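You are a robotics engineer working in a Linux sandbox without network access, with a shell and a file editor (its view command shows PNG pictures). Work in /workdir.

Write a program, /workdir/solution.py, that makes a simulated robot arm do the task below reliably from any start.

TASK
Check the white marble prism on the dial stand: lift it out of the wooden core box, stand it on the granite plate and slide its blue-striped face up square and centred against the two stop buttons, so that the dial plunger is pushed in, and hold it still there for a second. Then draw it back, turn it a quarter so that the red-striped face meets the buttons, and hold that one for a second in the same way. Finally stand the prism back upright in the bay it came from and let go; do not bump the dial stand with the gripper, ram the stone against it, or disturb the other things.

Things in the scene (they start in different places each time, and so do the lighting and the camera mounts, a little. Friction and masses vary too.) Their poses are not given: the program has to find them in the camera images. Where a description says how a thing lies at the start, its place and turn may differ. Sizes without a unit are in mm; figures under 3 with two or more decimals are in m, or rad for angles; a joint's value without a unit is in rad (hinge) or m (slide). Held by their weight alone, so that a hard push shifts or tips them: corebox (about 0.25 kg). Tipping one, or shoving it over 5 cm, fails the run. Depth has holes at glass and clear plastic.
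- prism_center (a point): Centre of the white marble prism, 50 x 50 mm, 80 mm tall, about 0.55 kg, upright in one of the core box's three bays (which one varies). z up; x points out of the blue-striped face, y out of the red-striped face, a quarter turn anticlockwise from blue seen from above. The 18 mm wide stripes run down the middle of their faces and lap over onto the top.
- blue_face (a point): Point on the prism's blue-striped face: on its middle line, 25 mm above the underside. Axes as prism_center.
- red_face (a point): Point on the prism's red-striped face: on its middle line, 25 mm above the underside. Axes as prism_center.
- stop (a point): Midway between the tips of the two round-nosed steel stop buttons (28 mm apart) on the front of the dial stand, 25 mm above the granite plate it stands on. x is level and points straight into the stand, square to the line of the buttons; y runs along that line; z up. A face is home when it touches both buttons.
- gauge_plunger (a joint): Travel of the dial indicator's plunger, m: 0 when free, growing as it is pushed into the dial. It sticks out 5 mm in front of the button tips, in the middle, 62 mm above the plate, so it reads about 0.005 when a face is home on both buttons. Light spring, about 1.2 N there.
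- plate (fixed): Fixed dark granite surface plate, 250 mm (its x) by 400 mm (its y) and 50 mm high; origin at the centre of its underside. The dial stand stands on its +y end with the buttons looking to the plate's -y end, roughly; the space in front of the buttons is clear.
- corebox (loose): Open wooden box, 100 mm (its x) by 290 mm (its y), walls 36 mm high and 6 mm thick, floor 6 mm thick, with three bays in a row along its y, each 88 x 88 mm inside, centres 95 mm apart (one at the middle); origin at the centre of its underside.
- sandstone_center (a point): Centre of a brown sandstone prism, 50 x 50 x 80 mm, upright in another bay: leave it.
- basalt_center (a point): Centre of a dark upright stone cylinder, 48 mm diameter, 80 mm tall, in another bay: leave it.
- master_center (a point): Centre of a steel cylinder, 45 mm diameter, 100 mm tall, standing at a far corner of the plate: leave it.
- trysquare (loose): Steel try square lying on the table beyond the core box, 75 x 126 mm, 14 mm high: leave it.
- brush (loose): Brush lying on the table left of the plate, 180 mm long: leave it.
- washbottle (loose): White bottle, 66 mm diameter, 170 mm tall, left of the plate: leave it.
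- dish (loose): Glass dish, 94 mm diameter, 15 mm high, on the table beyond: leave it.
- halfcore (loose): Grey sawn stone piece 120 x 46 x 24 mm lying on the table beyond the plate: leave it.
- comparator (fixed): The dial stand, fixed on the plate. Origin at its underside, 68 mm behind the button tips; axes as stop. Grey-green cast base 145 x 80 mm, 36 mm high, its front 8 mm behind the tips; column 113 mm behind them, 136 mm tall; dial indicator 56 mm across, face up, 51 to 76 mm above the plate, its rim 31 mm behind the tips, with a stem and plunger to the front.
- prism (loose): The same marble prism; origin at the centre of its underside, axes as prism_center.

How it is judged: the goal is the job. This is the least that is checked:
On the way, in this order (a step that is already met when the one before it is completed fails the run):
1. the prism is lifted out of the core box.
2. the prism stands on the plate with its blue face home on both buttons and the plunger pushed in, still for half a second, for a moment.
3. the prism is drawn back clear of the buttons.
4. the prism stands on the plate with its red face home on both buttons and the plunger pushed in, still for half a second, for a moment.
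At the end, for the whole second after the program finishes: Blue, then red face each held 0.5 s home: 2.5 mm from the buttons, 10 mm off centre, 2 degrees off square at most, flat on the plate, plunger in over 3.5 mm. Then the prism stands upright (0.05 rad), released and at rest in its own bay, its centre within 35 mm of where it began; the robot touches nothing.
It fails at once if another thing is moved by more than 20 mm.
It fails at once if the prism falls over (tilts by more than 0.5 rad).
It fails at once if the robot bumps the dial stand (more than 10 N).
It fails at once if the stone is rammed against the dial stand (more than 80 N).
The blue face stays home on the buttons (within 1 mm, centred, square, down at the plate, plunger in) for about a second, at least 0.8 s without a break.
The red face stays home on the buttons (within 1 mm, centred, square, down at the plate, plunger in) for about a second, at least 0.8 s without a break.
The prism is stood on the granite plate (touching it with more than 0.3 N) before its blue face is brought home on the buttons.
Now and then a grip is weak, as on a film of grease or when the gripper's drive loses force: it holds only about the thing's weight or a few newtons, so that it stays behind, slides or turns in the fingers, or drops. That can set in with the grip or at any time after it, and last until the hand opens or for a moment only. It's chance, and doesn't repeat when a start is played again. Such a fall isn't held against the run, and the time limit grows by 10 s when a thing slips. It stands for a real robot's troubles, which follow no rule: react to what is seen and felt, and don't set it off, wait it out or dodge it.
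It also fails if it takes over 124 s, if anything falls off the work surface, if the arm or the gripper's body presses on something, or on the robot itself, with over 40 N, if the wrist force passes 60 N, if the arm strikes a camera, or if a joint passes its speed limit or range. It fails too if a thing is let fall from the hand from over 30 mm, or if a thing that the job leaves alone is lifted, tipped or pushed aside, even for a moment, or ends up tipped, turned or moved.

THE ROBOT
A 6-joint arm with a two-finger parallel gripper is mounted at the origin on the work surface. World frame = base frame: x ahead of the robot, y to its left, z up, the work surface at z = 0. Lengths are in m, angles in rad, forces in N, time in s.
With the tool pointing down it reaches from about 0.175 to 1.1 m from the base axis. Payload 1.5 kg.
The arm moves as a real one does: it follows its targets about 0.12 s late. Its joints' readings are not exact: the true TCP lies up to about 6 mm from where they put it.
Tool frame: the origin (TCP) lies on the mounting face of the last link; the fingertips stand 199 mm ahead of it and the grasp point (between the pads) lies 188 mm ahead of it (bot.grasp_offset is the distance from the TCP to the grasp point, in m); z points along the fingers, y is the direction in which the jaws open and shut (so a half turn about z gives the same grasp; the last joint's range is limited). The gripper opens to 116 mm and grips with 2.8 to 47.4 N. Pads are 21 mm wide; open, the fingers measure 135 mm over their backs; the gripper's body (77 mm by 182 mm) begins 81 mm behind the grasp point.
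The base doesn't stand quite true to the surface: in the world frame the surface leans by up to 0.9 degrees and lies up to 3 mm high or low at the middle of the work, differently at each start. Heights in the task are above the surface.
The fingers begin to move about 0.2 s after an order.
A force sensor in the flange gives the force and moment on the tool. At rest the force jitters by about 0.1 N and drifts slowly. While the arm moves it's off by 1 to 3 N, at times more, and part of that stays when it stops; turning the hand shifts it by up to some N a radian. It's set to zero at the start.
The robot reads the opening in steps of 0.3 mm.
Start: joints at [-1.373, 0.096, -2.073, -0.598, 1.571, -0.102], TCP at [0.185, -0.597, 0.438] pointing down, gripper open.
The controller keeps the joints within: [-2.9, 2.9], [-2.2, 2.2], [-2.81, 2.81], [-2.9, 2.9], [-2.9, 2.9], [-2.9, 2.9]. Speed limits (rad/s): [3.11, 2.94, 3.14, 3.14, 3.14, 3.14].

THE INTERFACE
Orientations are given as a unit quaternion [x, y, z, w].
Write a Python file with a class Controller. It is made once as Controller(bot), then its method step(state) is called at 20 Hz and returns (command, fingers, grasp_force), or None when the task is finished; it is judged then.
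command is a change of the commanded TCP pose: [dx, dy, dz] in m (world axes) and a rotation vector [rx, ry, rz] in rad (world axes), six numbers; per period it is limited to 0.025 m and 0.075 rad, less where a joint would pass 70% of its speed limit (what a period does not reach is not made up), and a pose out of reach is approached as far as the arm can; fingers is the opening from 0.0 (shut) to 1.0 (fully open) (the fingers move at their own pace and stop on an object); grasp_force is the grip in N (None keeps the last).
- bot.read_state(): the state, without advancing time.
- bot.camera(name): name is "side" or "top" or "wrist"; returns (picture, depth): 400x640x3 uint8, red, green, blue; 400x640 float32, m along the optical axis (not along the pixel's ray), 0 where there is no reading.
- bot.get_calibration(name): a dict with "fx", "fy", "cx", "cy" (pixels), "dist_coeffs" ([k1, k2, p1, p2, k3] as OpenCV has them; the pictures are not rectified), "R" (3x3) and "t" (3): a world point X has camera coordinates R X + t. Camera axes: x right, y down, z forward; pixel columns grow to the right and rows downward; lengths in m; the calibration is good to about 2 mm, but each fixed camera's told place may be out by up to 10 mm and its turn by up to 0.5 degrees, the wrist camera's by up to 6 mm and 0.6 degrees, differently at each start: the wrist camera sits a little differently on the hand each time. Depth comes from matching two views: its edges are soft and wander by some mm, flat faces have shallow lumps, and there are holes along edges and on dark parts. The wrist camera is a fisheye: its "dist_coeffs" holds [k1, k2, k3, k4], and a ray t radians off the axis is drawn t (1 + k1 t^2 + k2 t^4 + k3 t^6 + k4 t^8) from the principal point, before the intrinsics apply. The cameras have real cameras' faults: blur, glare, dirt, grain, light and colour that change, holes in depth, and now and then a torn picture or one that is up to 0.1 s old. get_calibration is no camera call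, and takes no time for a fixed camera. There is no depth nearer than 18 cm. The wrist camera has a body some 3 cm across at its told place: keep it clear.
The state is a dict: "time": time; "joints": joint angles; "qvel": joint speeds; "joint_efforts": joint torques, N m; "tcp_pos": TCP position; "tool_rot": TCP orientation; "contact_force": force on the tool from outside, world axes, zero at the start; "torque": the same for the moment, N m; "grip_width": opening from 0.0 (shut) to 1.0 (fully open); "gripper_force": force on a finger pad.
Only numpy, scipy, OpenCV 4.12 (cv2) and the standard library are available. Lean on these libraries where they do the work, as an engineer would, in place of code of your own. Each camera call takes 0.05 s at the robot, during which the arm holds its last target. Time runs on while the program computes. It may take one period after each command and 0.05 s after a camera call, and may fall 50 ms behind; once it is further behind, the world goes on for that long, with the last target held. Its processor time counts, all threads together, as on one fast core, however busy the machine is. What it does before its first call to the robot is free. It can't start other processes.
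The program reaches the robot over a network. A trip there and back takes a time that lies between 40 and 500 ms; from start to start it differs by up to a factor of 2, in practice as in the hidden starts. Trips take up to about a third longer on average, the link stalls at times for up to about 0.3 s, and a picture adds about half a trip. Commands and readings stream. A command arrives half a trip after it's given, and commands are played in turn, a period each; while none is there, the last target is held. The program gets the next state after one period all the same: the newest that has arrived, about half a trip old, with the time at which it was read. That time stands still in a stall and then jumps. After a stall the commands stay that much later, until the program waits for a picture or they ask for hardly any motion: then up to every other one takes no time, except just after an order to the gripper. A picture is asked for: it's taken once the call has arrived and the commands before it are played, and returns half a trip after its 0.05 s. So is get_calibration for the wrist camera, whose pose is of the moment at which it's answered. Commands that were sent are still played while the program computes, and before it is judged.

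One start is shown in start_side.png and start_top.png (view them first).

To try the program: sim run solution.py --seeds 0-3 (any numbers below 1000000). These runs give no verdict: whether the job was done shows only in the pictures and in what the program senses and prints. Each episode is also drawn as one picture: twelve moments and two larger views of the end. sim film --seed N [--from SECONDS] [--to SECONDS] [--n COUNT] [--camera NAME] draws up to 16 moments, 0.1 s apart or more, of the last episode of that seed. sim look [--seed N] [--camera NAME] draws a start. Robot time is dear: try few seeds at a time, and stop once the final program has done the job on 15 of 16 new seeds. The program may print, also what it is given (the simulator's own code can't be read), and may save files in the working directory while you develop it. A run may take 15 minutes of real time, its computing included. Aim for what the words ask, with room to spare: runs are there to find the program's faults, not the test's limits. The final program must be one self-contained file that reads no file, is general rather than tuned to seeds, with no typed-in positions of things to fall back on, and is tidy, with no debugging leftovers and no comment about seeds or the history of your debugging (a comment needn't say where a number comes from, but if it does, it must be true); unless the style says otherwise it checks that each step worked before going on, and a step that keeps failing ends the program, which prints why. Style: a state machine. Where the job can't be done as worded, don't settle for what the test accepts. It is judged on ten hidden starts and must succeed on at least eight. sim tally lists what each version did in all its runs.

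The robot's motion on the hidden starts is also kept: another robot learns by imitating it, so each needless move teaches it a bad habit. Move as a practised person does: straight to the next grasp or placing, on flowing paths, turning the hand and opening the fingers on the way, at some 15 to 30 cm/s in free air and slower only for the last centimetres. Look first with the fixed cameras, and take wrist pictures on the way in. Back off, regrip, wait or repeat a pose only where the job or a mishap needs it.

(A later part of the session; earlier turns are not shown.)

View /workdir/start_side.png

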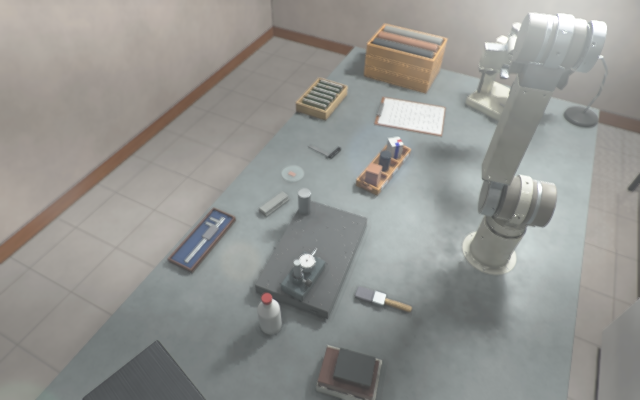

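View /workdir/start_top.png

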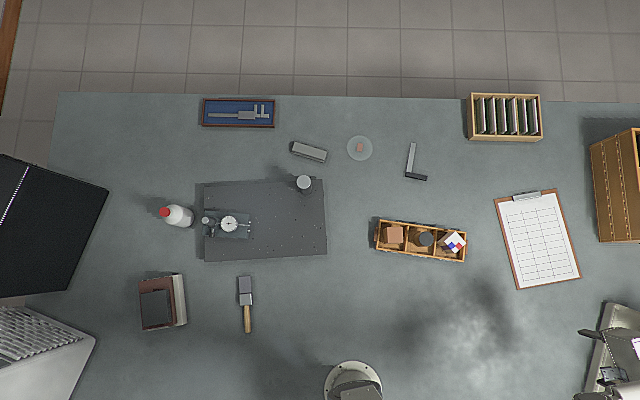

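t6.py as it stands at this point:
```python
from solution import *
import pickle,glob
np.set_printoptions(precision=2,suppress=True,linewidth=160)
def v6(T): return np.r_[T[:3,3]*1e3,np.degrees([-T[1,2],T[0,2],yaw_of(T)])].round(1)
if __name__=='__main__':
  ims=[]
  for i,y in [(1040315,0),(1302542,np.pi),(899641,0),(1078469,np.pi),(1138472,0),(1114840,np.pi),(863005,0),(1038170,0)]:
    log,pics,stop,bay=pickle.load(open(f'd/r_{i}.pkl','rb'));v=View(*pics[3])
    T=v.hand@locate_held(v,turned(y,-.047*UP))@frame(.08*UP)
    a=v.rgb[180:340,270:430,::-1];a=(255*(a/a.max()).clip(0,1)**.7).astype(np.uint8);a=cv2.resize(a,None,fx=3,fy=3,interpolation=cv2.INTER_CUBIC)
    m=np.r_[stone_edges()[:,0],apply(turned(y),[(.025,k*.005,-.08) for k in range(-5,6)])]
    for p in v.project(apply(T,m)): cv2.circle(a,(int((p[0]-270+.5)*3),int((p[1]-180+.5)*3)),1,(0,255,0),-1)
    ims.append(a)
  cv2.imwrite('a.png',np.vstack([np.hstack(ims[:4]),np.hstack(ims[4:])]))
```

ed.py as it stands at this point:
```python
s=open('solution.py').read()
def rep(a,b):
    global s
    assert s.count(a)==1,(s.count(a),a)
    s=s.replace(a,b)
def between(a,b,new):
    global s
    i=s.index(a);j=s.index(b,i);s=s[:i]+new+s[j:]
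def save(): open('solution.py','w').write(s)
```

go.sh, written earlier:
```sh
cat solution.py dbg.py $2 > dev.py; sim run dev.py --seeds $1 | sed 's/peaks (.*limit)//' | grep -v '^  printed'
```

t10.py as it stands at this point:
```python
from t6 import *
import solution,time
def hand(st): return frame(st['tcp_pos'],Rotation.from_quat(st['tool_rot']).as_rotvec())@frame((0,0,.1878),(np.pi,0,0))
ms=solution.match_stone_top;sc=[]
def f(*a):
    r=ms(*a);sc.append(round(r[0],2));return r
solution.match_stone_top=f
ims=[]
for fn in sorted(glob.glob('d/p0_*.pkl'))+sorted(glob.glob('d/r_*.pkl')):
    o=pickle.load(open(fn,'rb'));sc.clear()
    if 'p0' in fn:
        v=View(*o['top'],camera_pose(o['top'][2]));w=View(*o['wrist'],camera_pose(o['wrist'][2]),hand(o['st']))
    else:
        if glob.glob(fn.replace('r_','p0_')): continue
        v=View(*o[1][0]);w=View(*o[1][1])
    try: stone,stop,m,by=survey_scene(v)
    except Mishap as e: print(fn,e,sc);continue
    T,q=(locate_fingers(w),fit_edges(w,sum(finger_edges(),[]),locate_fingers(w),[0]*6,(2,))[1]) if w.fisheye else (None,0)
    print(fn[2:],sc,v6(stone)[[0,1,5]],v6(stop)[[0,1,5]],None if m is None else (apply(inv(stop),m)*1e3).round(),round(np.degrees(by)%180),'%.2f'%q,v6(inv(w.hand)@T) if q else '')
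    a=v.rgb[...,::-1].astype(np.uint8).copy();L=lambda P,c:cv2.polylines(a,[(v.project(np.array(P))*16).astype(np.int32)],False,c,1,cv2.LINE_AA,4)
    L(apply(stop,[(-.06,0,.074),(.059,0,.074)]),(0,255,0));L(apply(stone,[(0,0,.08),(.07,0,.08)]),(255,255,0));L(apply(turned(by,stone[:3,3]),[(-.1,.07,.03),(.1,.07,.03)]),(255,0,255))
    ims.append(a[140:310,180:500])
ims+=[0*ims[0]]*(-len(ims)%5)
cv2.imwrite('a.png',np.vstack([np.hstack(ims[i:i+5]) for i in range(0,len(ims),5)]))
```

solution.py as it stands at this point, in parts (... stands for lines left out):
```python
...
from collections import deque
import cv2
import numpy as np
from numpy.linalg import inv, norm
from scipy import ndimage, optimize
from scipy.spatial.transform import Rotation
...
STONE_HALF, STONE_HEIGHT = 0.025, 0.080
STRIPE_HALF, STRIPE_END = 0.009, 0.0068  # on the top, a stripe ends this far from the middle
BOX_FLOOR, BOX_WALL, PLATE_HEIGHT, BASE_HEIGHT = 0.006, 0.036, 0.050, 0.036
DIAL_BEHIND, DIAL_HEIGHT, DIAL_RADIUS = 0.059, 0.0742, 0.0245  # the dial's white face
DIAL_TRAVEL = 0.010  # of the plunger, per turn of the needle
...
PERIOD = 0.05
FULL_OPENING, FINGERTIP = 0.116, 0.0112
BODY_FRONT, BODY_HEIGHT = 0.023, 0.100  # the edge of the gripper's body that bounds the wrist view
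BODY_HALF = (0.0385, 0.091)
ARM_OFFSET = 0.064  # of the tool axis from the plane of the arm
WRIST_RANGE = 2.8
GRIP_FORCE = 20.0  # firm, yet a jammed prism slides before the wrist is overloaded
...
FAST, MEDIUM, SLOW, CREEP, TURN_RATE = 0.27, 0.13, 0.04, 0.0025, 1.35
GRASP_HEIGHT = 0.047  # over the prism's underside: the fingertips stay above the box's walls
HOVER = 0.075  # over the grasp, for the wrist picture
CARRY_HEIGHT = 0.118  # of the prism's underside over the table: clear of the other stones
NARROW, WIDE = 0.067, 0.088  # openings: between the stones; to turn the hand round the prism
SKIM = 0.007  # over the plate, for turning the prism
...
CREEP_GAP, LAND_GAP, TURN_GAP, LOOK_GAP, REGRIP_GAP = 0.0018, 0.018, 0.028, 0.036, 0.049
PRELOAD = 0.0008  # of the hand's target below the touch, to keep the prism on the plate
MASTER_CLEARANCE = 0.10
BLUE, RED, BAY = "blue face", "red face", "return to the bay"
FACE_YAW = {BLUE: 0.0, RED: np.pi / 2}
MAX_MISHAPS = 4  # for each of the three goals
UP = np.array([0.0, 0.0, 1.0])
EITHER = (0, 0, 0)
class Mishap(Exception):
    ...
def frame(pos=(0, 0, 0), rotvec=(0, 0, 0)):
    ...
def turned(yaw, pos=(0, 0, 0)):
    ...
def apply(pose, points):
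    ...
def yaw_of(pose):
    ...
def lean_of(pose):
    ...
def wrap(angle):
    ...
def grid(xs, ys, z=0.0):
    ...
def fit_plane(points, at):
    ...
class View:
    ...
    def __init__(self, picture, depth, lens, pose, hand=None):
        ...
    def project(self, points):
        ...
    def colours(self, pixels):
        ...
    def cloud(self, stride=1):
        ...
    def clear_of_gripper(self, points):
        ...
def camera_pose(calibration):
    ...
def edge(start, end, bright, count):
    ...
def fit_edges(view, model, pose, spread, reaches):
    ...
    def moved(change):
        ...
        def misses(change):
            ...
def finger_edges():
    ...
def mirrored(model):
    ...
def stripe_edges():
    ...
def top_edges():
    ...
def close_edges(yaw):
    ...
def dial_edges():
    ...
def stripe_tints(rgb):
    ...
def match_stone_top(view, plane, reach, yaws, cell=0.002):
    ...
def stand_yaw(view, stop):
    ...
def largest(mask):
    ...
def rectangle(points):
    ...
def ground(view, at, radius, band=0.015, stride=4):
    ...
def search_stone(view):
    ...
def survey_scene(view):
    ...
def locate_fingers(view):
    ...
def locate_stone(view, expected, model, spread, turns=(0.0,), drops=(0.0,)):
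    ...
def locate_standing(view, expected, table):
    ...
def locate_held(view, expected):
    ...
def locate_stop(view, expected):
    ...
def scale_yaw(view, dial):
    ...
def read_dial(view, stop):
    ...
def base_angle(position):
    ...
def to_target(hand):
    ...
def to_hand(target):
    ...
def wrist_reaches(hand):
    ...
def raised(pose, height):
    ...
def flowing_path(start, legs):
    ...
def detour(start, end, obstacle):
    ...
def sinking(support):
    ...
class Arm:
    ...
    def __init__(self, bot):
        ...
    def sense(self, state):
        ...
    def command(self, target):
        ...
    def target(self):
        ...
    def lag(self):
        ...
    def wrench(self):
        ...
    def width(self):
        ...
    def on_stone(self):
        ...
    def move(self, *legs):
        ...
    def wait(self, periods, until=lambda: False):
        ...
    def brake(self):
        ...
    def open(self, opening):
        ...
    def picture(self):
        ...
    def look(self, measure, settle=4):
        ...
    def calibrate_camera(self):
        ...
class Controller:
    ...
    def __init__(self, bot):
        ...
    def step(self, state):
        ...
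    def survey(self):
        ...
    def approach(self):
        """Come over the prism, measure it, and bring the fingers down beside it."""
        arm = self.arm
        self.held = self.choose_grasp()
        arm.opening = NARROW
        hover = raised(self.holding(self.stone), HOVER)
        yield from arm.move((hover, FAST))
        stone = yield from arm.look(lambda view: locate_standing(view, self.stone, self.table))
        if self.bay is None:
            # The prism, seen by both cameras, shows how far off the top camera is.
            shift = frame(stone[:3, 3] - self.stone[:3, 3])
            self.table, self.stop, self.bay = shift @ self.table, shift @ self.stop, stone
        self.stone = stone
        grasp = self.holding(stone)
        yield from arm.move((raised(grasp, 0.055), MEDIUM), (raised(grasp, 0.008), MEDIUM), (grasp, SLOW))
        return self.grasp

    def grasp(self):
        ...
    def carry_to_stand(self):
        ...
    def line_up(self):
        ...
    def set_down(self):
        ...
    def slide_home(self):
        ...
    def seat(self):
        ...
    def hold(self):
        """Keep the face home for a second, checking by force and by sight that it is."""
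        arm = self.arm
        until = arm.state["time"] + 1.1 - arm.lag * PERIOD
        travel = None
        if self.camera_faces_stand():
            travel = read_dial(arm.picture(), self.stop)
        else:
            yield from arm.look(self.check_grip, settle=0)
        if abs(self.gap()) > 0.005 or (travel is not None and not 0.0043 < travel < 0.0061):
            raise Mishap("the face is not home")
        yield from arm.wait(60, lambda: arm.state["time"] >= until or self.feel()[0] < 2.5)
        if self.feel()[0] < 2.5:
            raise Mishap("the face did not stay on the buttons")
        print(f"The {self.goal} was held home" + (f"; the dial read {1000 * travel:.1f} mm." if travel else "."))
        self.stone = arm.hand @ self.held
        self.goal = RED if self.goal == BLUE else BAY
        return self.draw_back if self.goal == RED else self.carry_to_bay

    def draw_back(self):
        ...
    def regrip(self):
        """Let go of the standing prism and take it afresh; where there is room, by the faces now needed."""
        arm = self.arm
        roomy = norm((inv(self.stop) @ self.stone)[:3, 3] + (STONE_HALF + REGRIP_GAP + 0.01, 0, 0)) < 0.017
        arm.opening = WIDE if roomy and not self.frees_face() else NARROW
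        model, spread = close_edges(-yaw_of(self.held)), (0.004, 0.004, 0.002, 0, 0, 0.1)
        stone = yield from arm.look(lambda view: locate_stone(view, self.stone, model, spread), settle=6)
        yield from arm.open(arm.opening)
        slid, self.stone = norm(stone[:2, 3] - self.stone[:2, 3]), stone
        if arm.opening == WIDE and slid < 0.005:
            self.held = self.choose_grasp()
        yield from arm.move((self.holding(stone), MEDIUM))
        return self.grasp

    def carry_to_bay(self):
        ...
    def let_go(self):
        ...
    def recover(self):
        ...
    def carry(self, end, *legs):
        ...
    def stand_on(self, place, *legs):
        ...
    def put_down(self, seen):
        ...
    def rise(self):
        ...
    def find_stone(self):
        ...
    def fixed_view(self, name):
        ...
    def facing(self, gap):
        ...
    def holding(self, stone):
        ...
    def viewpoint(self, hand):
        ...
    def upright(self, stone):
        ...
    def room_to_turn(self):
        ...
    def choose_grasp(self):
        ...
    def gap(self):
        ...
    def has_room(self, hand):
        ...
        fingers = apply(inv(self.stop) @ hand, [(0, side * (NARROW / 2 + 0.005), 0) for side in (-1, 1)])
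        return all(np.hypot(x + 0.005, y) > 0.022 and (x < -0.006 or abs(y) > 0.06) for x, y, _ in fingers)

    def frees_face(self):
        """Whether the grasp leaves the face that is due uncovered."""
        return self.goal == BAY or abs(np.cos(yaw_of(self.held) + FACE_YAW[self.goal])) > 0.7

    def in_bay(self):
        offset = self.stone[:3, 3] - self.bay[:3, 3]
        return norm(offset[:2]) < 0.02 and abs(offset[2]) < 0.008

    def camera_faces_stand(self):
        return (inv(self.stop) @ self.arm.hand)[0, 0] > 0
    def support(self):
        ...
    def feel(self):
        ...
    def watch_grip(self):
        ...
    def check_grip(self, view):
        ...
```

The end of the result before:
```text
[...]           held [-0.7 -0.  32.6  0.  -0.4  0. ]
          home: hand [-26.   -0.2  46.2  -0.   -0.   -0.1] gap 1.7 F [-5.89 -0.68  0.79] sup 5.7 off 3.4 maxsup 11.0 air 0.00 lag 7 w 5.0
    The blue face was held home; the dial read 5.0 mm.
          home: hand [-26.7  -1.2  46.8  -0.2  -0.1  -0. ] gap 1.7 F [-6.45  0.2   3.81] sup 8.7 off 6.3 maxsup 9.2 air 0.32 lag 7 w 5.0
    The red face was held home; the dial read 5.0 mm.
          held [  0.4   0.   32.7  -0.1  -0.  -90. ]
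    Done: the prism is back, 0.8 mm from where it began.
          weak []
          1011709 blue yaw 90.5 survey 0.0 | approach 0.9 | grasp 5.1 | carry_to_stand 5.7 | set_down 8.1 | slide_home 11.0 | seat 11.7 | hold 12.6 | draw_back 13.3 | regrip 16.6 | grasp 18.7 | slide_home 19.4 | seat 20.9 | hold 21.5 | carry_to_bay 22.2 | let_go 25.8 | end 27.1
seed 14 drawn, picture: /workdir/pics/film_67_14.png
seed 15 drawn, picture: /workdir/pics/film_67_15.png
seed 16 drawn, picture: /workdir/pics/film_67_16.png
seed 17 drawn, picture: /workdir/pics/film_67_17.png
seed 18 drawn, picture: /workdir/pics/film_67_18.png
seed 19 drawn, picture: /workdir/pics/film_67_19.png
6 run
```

```bash
cd /workdir; cat > t12.py <<'E'
from t6 import *
import os,sys
tears=[]
for fn in sorted(glob.glob('d/r_*.pkl'),key=os.path.getmtime)[-int(sys.argv[1]):]:
    log,pics,stop,bay=pickle.load(open(fn,'rb'));out=[]
    for k in [k for k in range(1,len(log)) if log[k][0]=='hold' and log[k-1][0]!='hold']:
        ok=[norm(l[3][:3]-log[k][3][:3])<.3 and abs(wrap(np.radians(l[3][5]-log[k][3][5])))<.003 for l in log];a=b=k
        while ok[a-1]:a-=1
        while ok[b+1]:b+=1
        out.append(round(log[b][1]-log[a][1],2))
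    print(fn,out,'q6 max %.2f'%max(abs(l[10][5]) for l in log))
    for j,p in enumerate(pics):
        g=cv2.blur(p[0][...,1].astype(float),(5,1));d=np.abs(np.diff(g,axis=0)).mean(1);r=d/ndimage.median_filter(d,7);tears.append((r.max(),fn,j,r.argmax(),p[0]))
tears.sort(key=lambda t:-t[0]);print(len(tears),[(round(t[0],1),)+t[1:4] for t in tears[:8]])
cv2.imwrite('a.png',np.vstack([np.hstack([t[4][...,::-1] for t in tears[i:i+2]]) for i in(0,2)]))
E
python3 t12.py 20
cp inj.py inj1.py; cat >> inj1.py <<'E'
_PLAN={1011709:[('set_down',1,9,2,'loose'),('slide_home',2,8,None,'loose')],
1214347:[('slide_home',1,1,None,'loose'),('draw_back',1,16,2,'loose'),('carry_to_bay',1,12,1,'loose')]}
E
sh go.sh 17,19 inj1.py
```

View /workdir/a.png

```text
d/r_1040315.pkl [1.66, 1.45] q6 max 2.47
d/r_1302542.pkl [1.88, 1.98] q6 max 1.84
d/r_899641.pkl [1.53, 1.57] q6 max 2.35
d/r_1078469.pkl [1.78, 1.77] q6 max 1.92
d/r_1138472.pkl [1.42, 2.1] q6 max 2.74
d/r_863005.pkl [1.68, 1.72] q6 max 2.54
d/r_1114840.pkl [1.73, 1.73] q6 max 2.24
d/r_731775.pkl [1.78, 1.97] q6 max 2.55
d/r_1038170.pkl [1.43, 1.88] q6 max 1.98
d/r_1020689.pkl [1.33, 1.54] q6 max 2.20
d/r_1248733.pkl [1.78, 1.88] q6 max 2.63
d/r_1216760.pkl [1.54, 1.48] q6 max 2.35
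d/r_812222.pkl [1.33, 1.62] q6 max 2.66
d/r_1244120.pkl [1.32, 1.87] q6 max 2.09
d/r_1214347.pkl [1.59, 1.9] q6 max 2.17
d/r_909026.pkl [1.97, 1.81] q6 max 2.70
d/r_1277503.pkl [1.78, 2.03] q6 max 2.39
d/r_1157974.pkl [1.88, 1.39] q6 max 2.42
d/r_1011709.pkl [1.57, 1.46] q6 max 1.96
d/r_1105025.pkl [1.77, 1.67] q6 max 2.02
197 [(np.float64(10.2), 'd/r_1214347.pkl', 8, np.int64(265)), (np.float64(8.6), 'd/r_1138472.pkl', 7, np.int64(169)), (np.float64(8.5), 'd/r_1138472.pkl', 8, np.int64(167)), (np.float64(8.4), 'd/r_1105025.pkl', 2, np.int64(71)), (np.float64(8.4), 'd/r_1038170.pkl', 1, np.int64(145)), (np.float64(8.4), 'd/r_812222.pkl', 7, np.int64(171)), (np.float64(8.2), 'd/r_812222.pkl', 10, np.int64(171)), (np.float64(8.1), 'd/r_812222.pkl', 9, np.int64(171))]
seed 17: ran (37.58 s, 0.26 s of it while the program computed)
  : {'wrist_N': 19.09, 'joint_speed': 0.43}
          held [-1.3  0.1 32.3 -0.  -0.2  0. ]
       INJECT slide_home loose 10.2
    13.9 s, blue face: the prism slides in the fingers; recovering.
          home: hand [-19.8   0.1  47.2   0.   -0.1   0. ] gap -4.0 F [-0.32  0.12 -0.57] sup 4.7 off -29.1 maxsup 10.9 air 0.00 lag 7 w 5.3
          held [-20.9   0.2  31.6   0.   -0.1   0. ]
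          home: hand [-23.8  -0.4  48.7  -0.1   0.    0. ] gap 0.1 F [-6.93  2.2  -0.12] sup 5.1 off -10.7 maxsup 5.9 air 0.10 lag 7 w 5.3
    The blue face was held home; the dial read 5.1 mm.
       INJECT draw_back loose 19.2
    20.3 s, red face: the prism has slid down in the fingers; recovering.
          held [ 2.   0.8 25.   0.   0.8  0. ]
          home: hand [-26.9   0.   44.3  -0.    0.1  -0.1] gap 1.9 F [-9.57  1.42  2.68] sup 7.9 off 0.7 maxsup 11.0 air 0.00 lag 8 w 5.3
    The red face was held home; the dial read 5.1 mm.
       INJECT carry_to_bay loose 29.6
          held [  2.    0.1  10.3  -0.3  -0.  -90. ]
          held [  2.1   0.1  10.4  -0.3  -0.  -90. ]
    31.4 s, return to the bay: the prism has shifted in the fingers; recovering.
          held [  2.1   0.1  10.3  -0.3  -0.  -90. ]
    Done: the prism is back, 1.6 mm from where it began.
          weak [('slide_home', 10.6), ('slide_home', 10.7), ('draw_back', 19.7), ('draw_back', 19.7)]
          1214347 blue yaw 38.6 survey 0.0 | approach 1.0 | grasp 4.9 | carry_to_stand 5.5 | set_down 8.0 | slide_home 10.2 | seat 10.9 | recover 13.9 | regrip 14.1 | grasp 15.6 | slide_home 16.2 | seat 16.8 | hold 17.7 | draw_back 18.5 | recover 20.3 | regrip 20.5 | grasp 23.0 | line_up 23.7 | slide_home 26.8 | seat 27.5 | hold 28.4 | carry_to_bay 29.1 | recover 31.4 | let_go 34.5 | end 35.8
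seed 19: ran (38.48 s, 0.39 s of it while the program computed)
  : {'wrist_N': 16.19, 'joint_speed': 0.43}
          held [-0.7 -0.  32.6  0.  -0.4  0. ]
       INJECT set_down loose 8.9
          home: hand [-24.9  -0.6  50.6  -0.   -0.   -0. ] gap 0.6 F [-9.14  3.61  6.98] sup 11.9 off 0.9 maxsup 11.9 air 0.26 lag 7 w 5.0
    The blue face was held home; the dial read 5.1 mm.
       INJECT slide_home loose 17.7
    21.9 s, red face: the prism slides in the fingers; recovering.
          home: hand [-21.1  -0.   46.4   0.   -0.1  -0. ] gap -3.9 F [-0.22  0.03 -0.38] sup 4.6 off 5.5 maxsup 8.6 air 0.00 lag 7 w 5.0
          home: hand [-25.6  -0.3  47.1  -0.2  -0.   -0.4] gap 0.6 F [-8.48  0.63  8.  ] sup 12.9 off 6.6 maxsup 20.1 air 0.00 lag 7 w 5.0
    The red face was held home; the dial read 5.0 mm.
          held [ -0.8  -0.2  31.8   0.3  -0.  -90. ]
    Done: the prism is back, 1.7 mm from where it began.
          weak [('set_down', 9.3), ('set_down', 9.3), ('slide_home', 9.4), ('slide_home', 18.1)]
          1011709 blue yaw 90.5 survey 0.0 | approach 0.9 | grasp 5.1 | carry_to_stand 5.7 | set_down 8.1 | slide_home 9.4 | seat 10.1 | hold 11.5 | draw_back 12.3 | regrip 14.5 | grasp 16.6 | slide_home 17.3 | seat 18.8 | recover 21.9 | approach 23.9 | grasp 26.4 | slide_home 26.9 | seat 28.0 | hold 30.4 | carry_to_bay 31.2 | let_go 35.4 | end 36.7
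seed 17 drawn, picture: /workdir/pics/film_69_17.png
seed 19 drawn, picture: /workdir/pics/film_69_19.png
2 run
```

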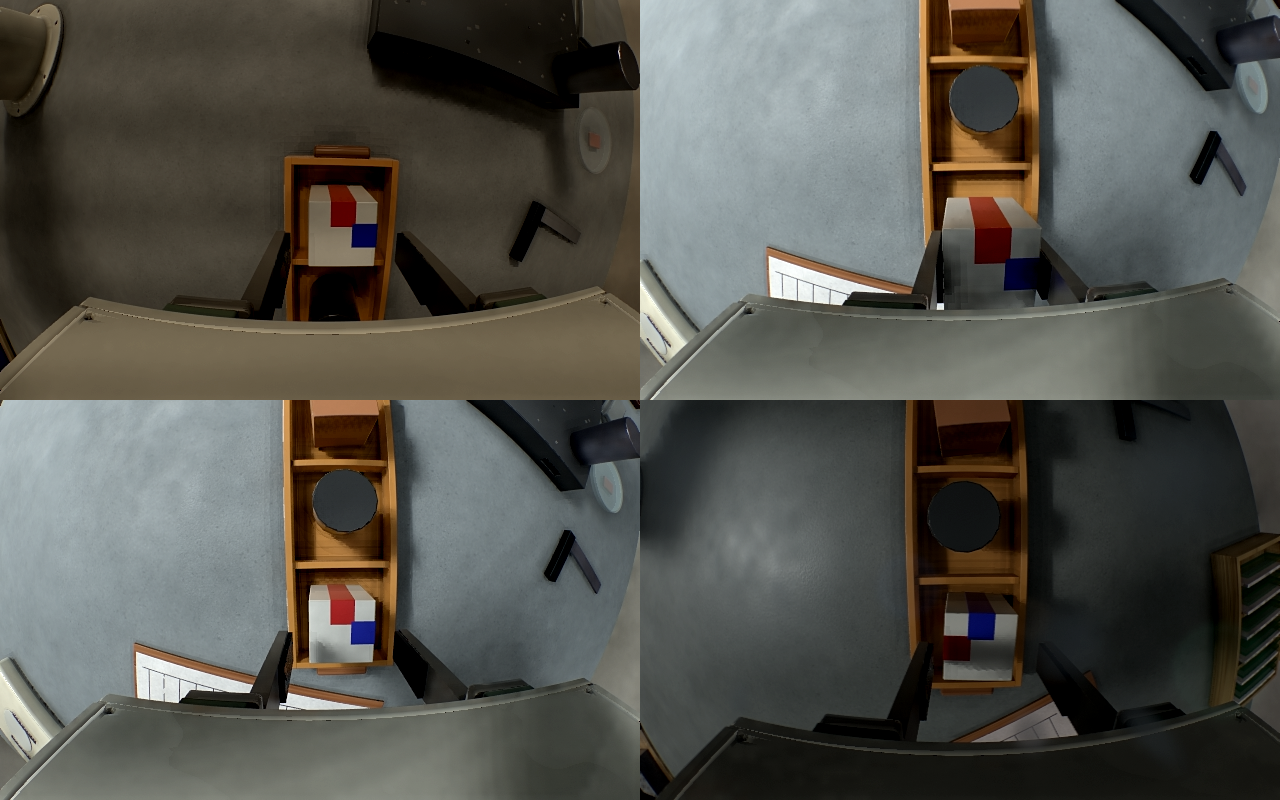

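```bash
cd /workdir; python3 - <<'E'
from ed import *
rep('+ 1.1 - arm.lag','+ 1.0 - arm.lag')
between("        roomy = norm(","        return self.grasp",'''        arm.opening = WIDE if self.at_regrip_spot() and not self.frees_face() else NARROW
        model, spread = close_edges(-yaw_of(self.held)), (0.004, 0.004, 0.002, 0, 0, 0.1)
        self.stone = yield from arm.look(lambda view: locate_stone(view, self.stone, model, spread), settle=6)
        yield from arm.open(arm.opening)
        centred = self.holding(self.stone)
        legs = [(centred, MEDIUM)] if norm((centred - arm.hand)[:2, 3]) > 0.003 else []
        if arm.opening == WIDE and self.at_regrip_spot():
            self.held = self.choose_grasp()
        yield from arm.move(*legs, (self.holding(self.stone), MEDIUM))
''')
rep("    def in_bay(self):",'''    def at_regrip_spot(self):
        """Whether the prism stands where the wide open hand can turn round it."""
        return norm(apply(inv(self.stop), self.stone[:3, 3]) + (STONE_HALF + REGRIP_GAP + 0.01, 0, 0)) < 0.018

    def in_bay(self):''')
save()
E
cp inj.py inj1.py; cat >> inj1.py <<'E'
_PLAN={1105025:[('carry_to_stand',1,14,6,'weak')]}
_ls=locate_standing;_n=[0];_id=[0]
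def locate_standing(*a):
    _n[0]+=1;r=_ls(*a)
    return r@frame((.007,0,0)) if _n[0]==1 and _id[0]==1105025 else r
_hr=Controller.has_room
def hr(s,h):
    _id[0]=s.id
    return _hr(s,h) and not (s.id!=1105025 and s.bay is None and s.frees_face())
Controller.has_room=hr
E
sh go.sh 16,18 inj1.py
cat > t13.py <<'E'
from t6 import *
class B: grasp_offset=.1878
for fn in sorted(glob.glob('d/p0_*.pkl')):
    o=pickle.load(open(fn,'rb'));c=Controller(B());c.arm.sense(o['st'])
    c.stone,c.stop,c.master,c.box_yaw=survey_scene(View(*o['top'],camera_pose(o['top'][2])))
    c.held=c.choose_grasp();a=raised(c.holding(c.stone),.11);b=c.viewpoint(a);d=detour(a,b,c.master)
    p=flowing_path(to_target(a),[(h,FAST) for h in [*d,b]])
    print(fn[5:-4],round(np.degrees(yaw_of(c.stone))),round(np.degrees(yaw_of(c.held))),len(d),'%.3f %.2f'%(norm(p[:,:2]-c.master[:2],axis=1).min(),max(abs(t[5]-base_angle(t)) for t in p)),end=' | ')
E
python3 t13.py
```

```text
seed 16: ran (35.45 s, 0.34 s of it while the program computed)
  : {'wrist_N': 10.72, 'joint_speed': 0.43}
          held [-1.  -0.1 31.8  0.4  0.  90. ]
          home: hand [-25.3  -0.9  47.3  -0.1  -0.1  -0.1] gap 0.3 F [-9.29 -1.57  4.  ] sup 8.6 off 2.6 maxsup 10.0 air 0.28 lag 8 w 4.6
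    The blue face was held home; the dial read 5.1 mm.
          home: hand [-25.6  -0.9  47.4  -0.1  -0.   -0.1] gap 0.6 F [-9.34 -2.23  4.04] sup 8.6 off 4.0 maxsup 8.9 air 0.23 lag 8 w 4.6
    The red face was held home; the dial read 5.1 mm.
          held [ -0.2   0.2  32.2  -0.2   0.  -90. ]
    Done: the prism is back, 1.2 mm from where it began.
          weak []
          1277503 blue yaw 87.3 survey 0.0 | approach 1.1 | grasp 4.7 | carry_to_stand 5.3 | draw_back 8.5 | regrip 10.9 | grasp 13.0 | slide_home 13.8 | seat 15.3 | hold 17.0 | draw_back 17.6 | regrip 20.4 | grasp 22.5 | slide_home 23.3 | seat 24.8 | hold 26.4 | carry_to_bay 27.0 | let_go 32.2 | end 33.6
seed 18: ran (40.78 s, 0.47 s of it while the program computed)
  : {'wrist_N': 15.24, 'joint_speed': 0.43}
       INJECT carry_to_stand weak 6.8
    7.9 s, blue face: the prism did not come along; recovering.
          held [-20.4   1.    0.1  -0.  -12.7  -0. ]
          held [-0.8  0.2 35.5  0.  -0.2  0. ]
          home: hand [-24.8   0.3  45.7   0.    0.   -0.1] gap 0.6 F [-9.84  2.29  2.86] sup 7.8 off 0.9 maxsup 16.1 air 0.00 lag 9 w 5.0
    The blue face was held home; the dial read 5.1 mm.
    The red face was held home; the dial read 5.1 mm.
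          home: hand [-25.9  -0.4  47.5  -0.1   0.   -0.1] gap 0.9 F [-12.67   2.2    8.85] sup 13.7 off 2.8 maxsup 13.7 air 0.00 lag 10 w 5.0
          held [  0.7   0.1  34.1   0.4   0.  -90. ]
    Done: the prism is back, 0.7 mm from where it began.
          weak [('carry_to_stand', 7.2), ('carry_to_stand', 7.2), ('carry_to_stand', 7.3), ('carry_to_stand', 7.3)]
          1105025 blue yaw 70.6 survey 0.0 | approach 1.4 | grasp 5.5 | carry_to_stand 6.2 | recover 7.9 | approach 12.9 | grasp 16.0 | carry_to_stand 16.7 | set_down 17.8 | slide_home 20.1 | seat 20.8 | hold 21.9 | draw_back 22.5 | regrip 25.1 | grasp 27.4 | slide_home 28.3 | seat 29.8 | carry_to_bay 31.5 | let_go 37.2 | end 38.8
seed 16 drawn, picture: /workdir/pics/film_71_16.png
seed 18 drawn, picture: /workdir/pics/film_71_18.png
2 run
1031639 138 -180 1 0.100 0.25 | 1040315 78 0 0 0.146 2.07 | 1075006 150 -180 1 0.107 0.43 | 1078469 114 -180 0 0.170 0.64 | 1114840 -150 -180 0 0.129 0.98 | 1116450 132 -180 0 0.127 0.19 | 1138472 84 0 0 0.133 2.22 | 1157325 90 0 0 0.162 2.17 | 1210517 150 -180 0 0.141 0.25 | 1216383 132 -180 0 0.153 0.11 | 1259873 108 0 0 0.133 2.65 | 1280135 102 0 0 0.142 2.60 | 1283298 108 0 0 0.139 2.34 | 1302542 150 -180 0 0.147 0.30 | 1309427 114 -180 0 0.118 0.59 | 1322985 66 0 0 0.141 1.95 | 1345226 60 0 0 0.131 1.61 | 1381264 54 0 1 0.103 1.34 | 1497419 126 -180 0 0.145 0.69 | 663308 78 0 0 0.103 1.74 | 863530 150 -180 0 0.120 0.21 | 899641 78 0 0 0.109 2.11 | 923078 126 -180 1 0.102 0.51 | 936818 114 -180 0 0.138 0.55 | 960313 120 -180 0 0.128 0.53 | 961236 114 0 1 0.107 2.66 |
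```

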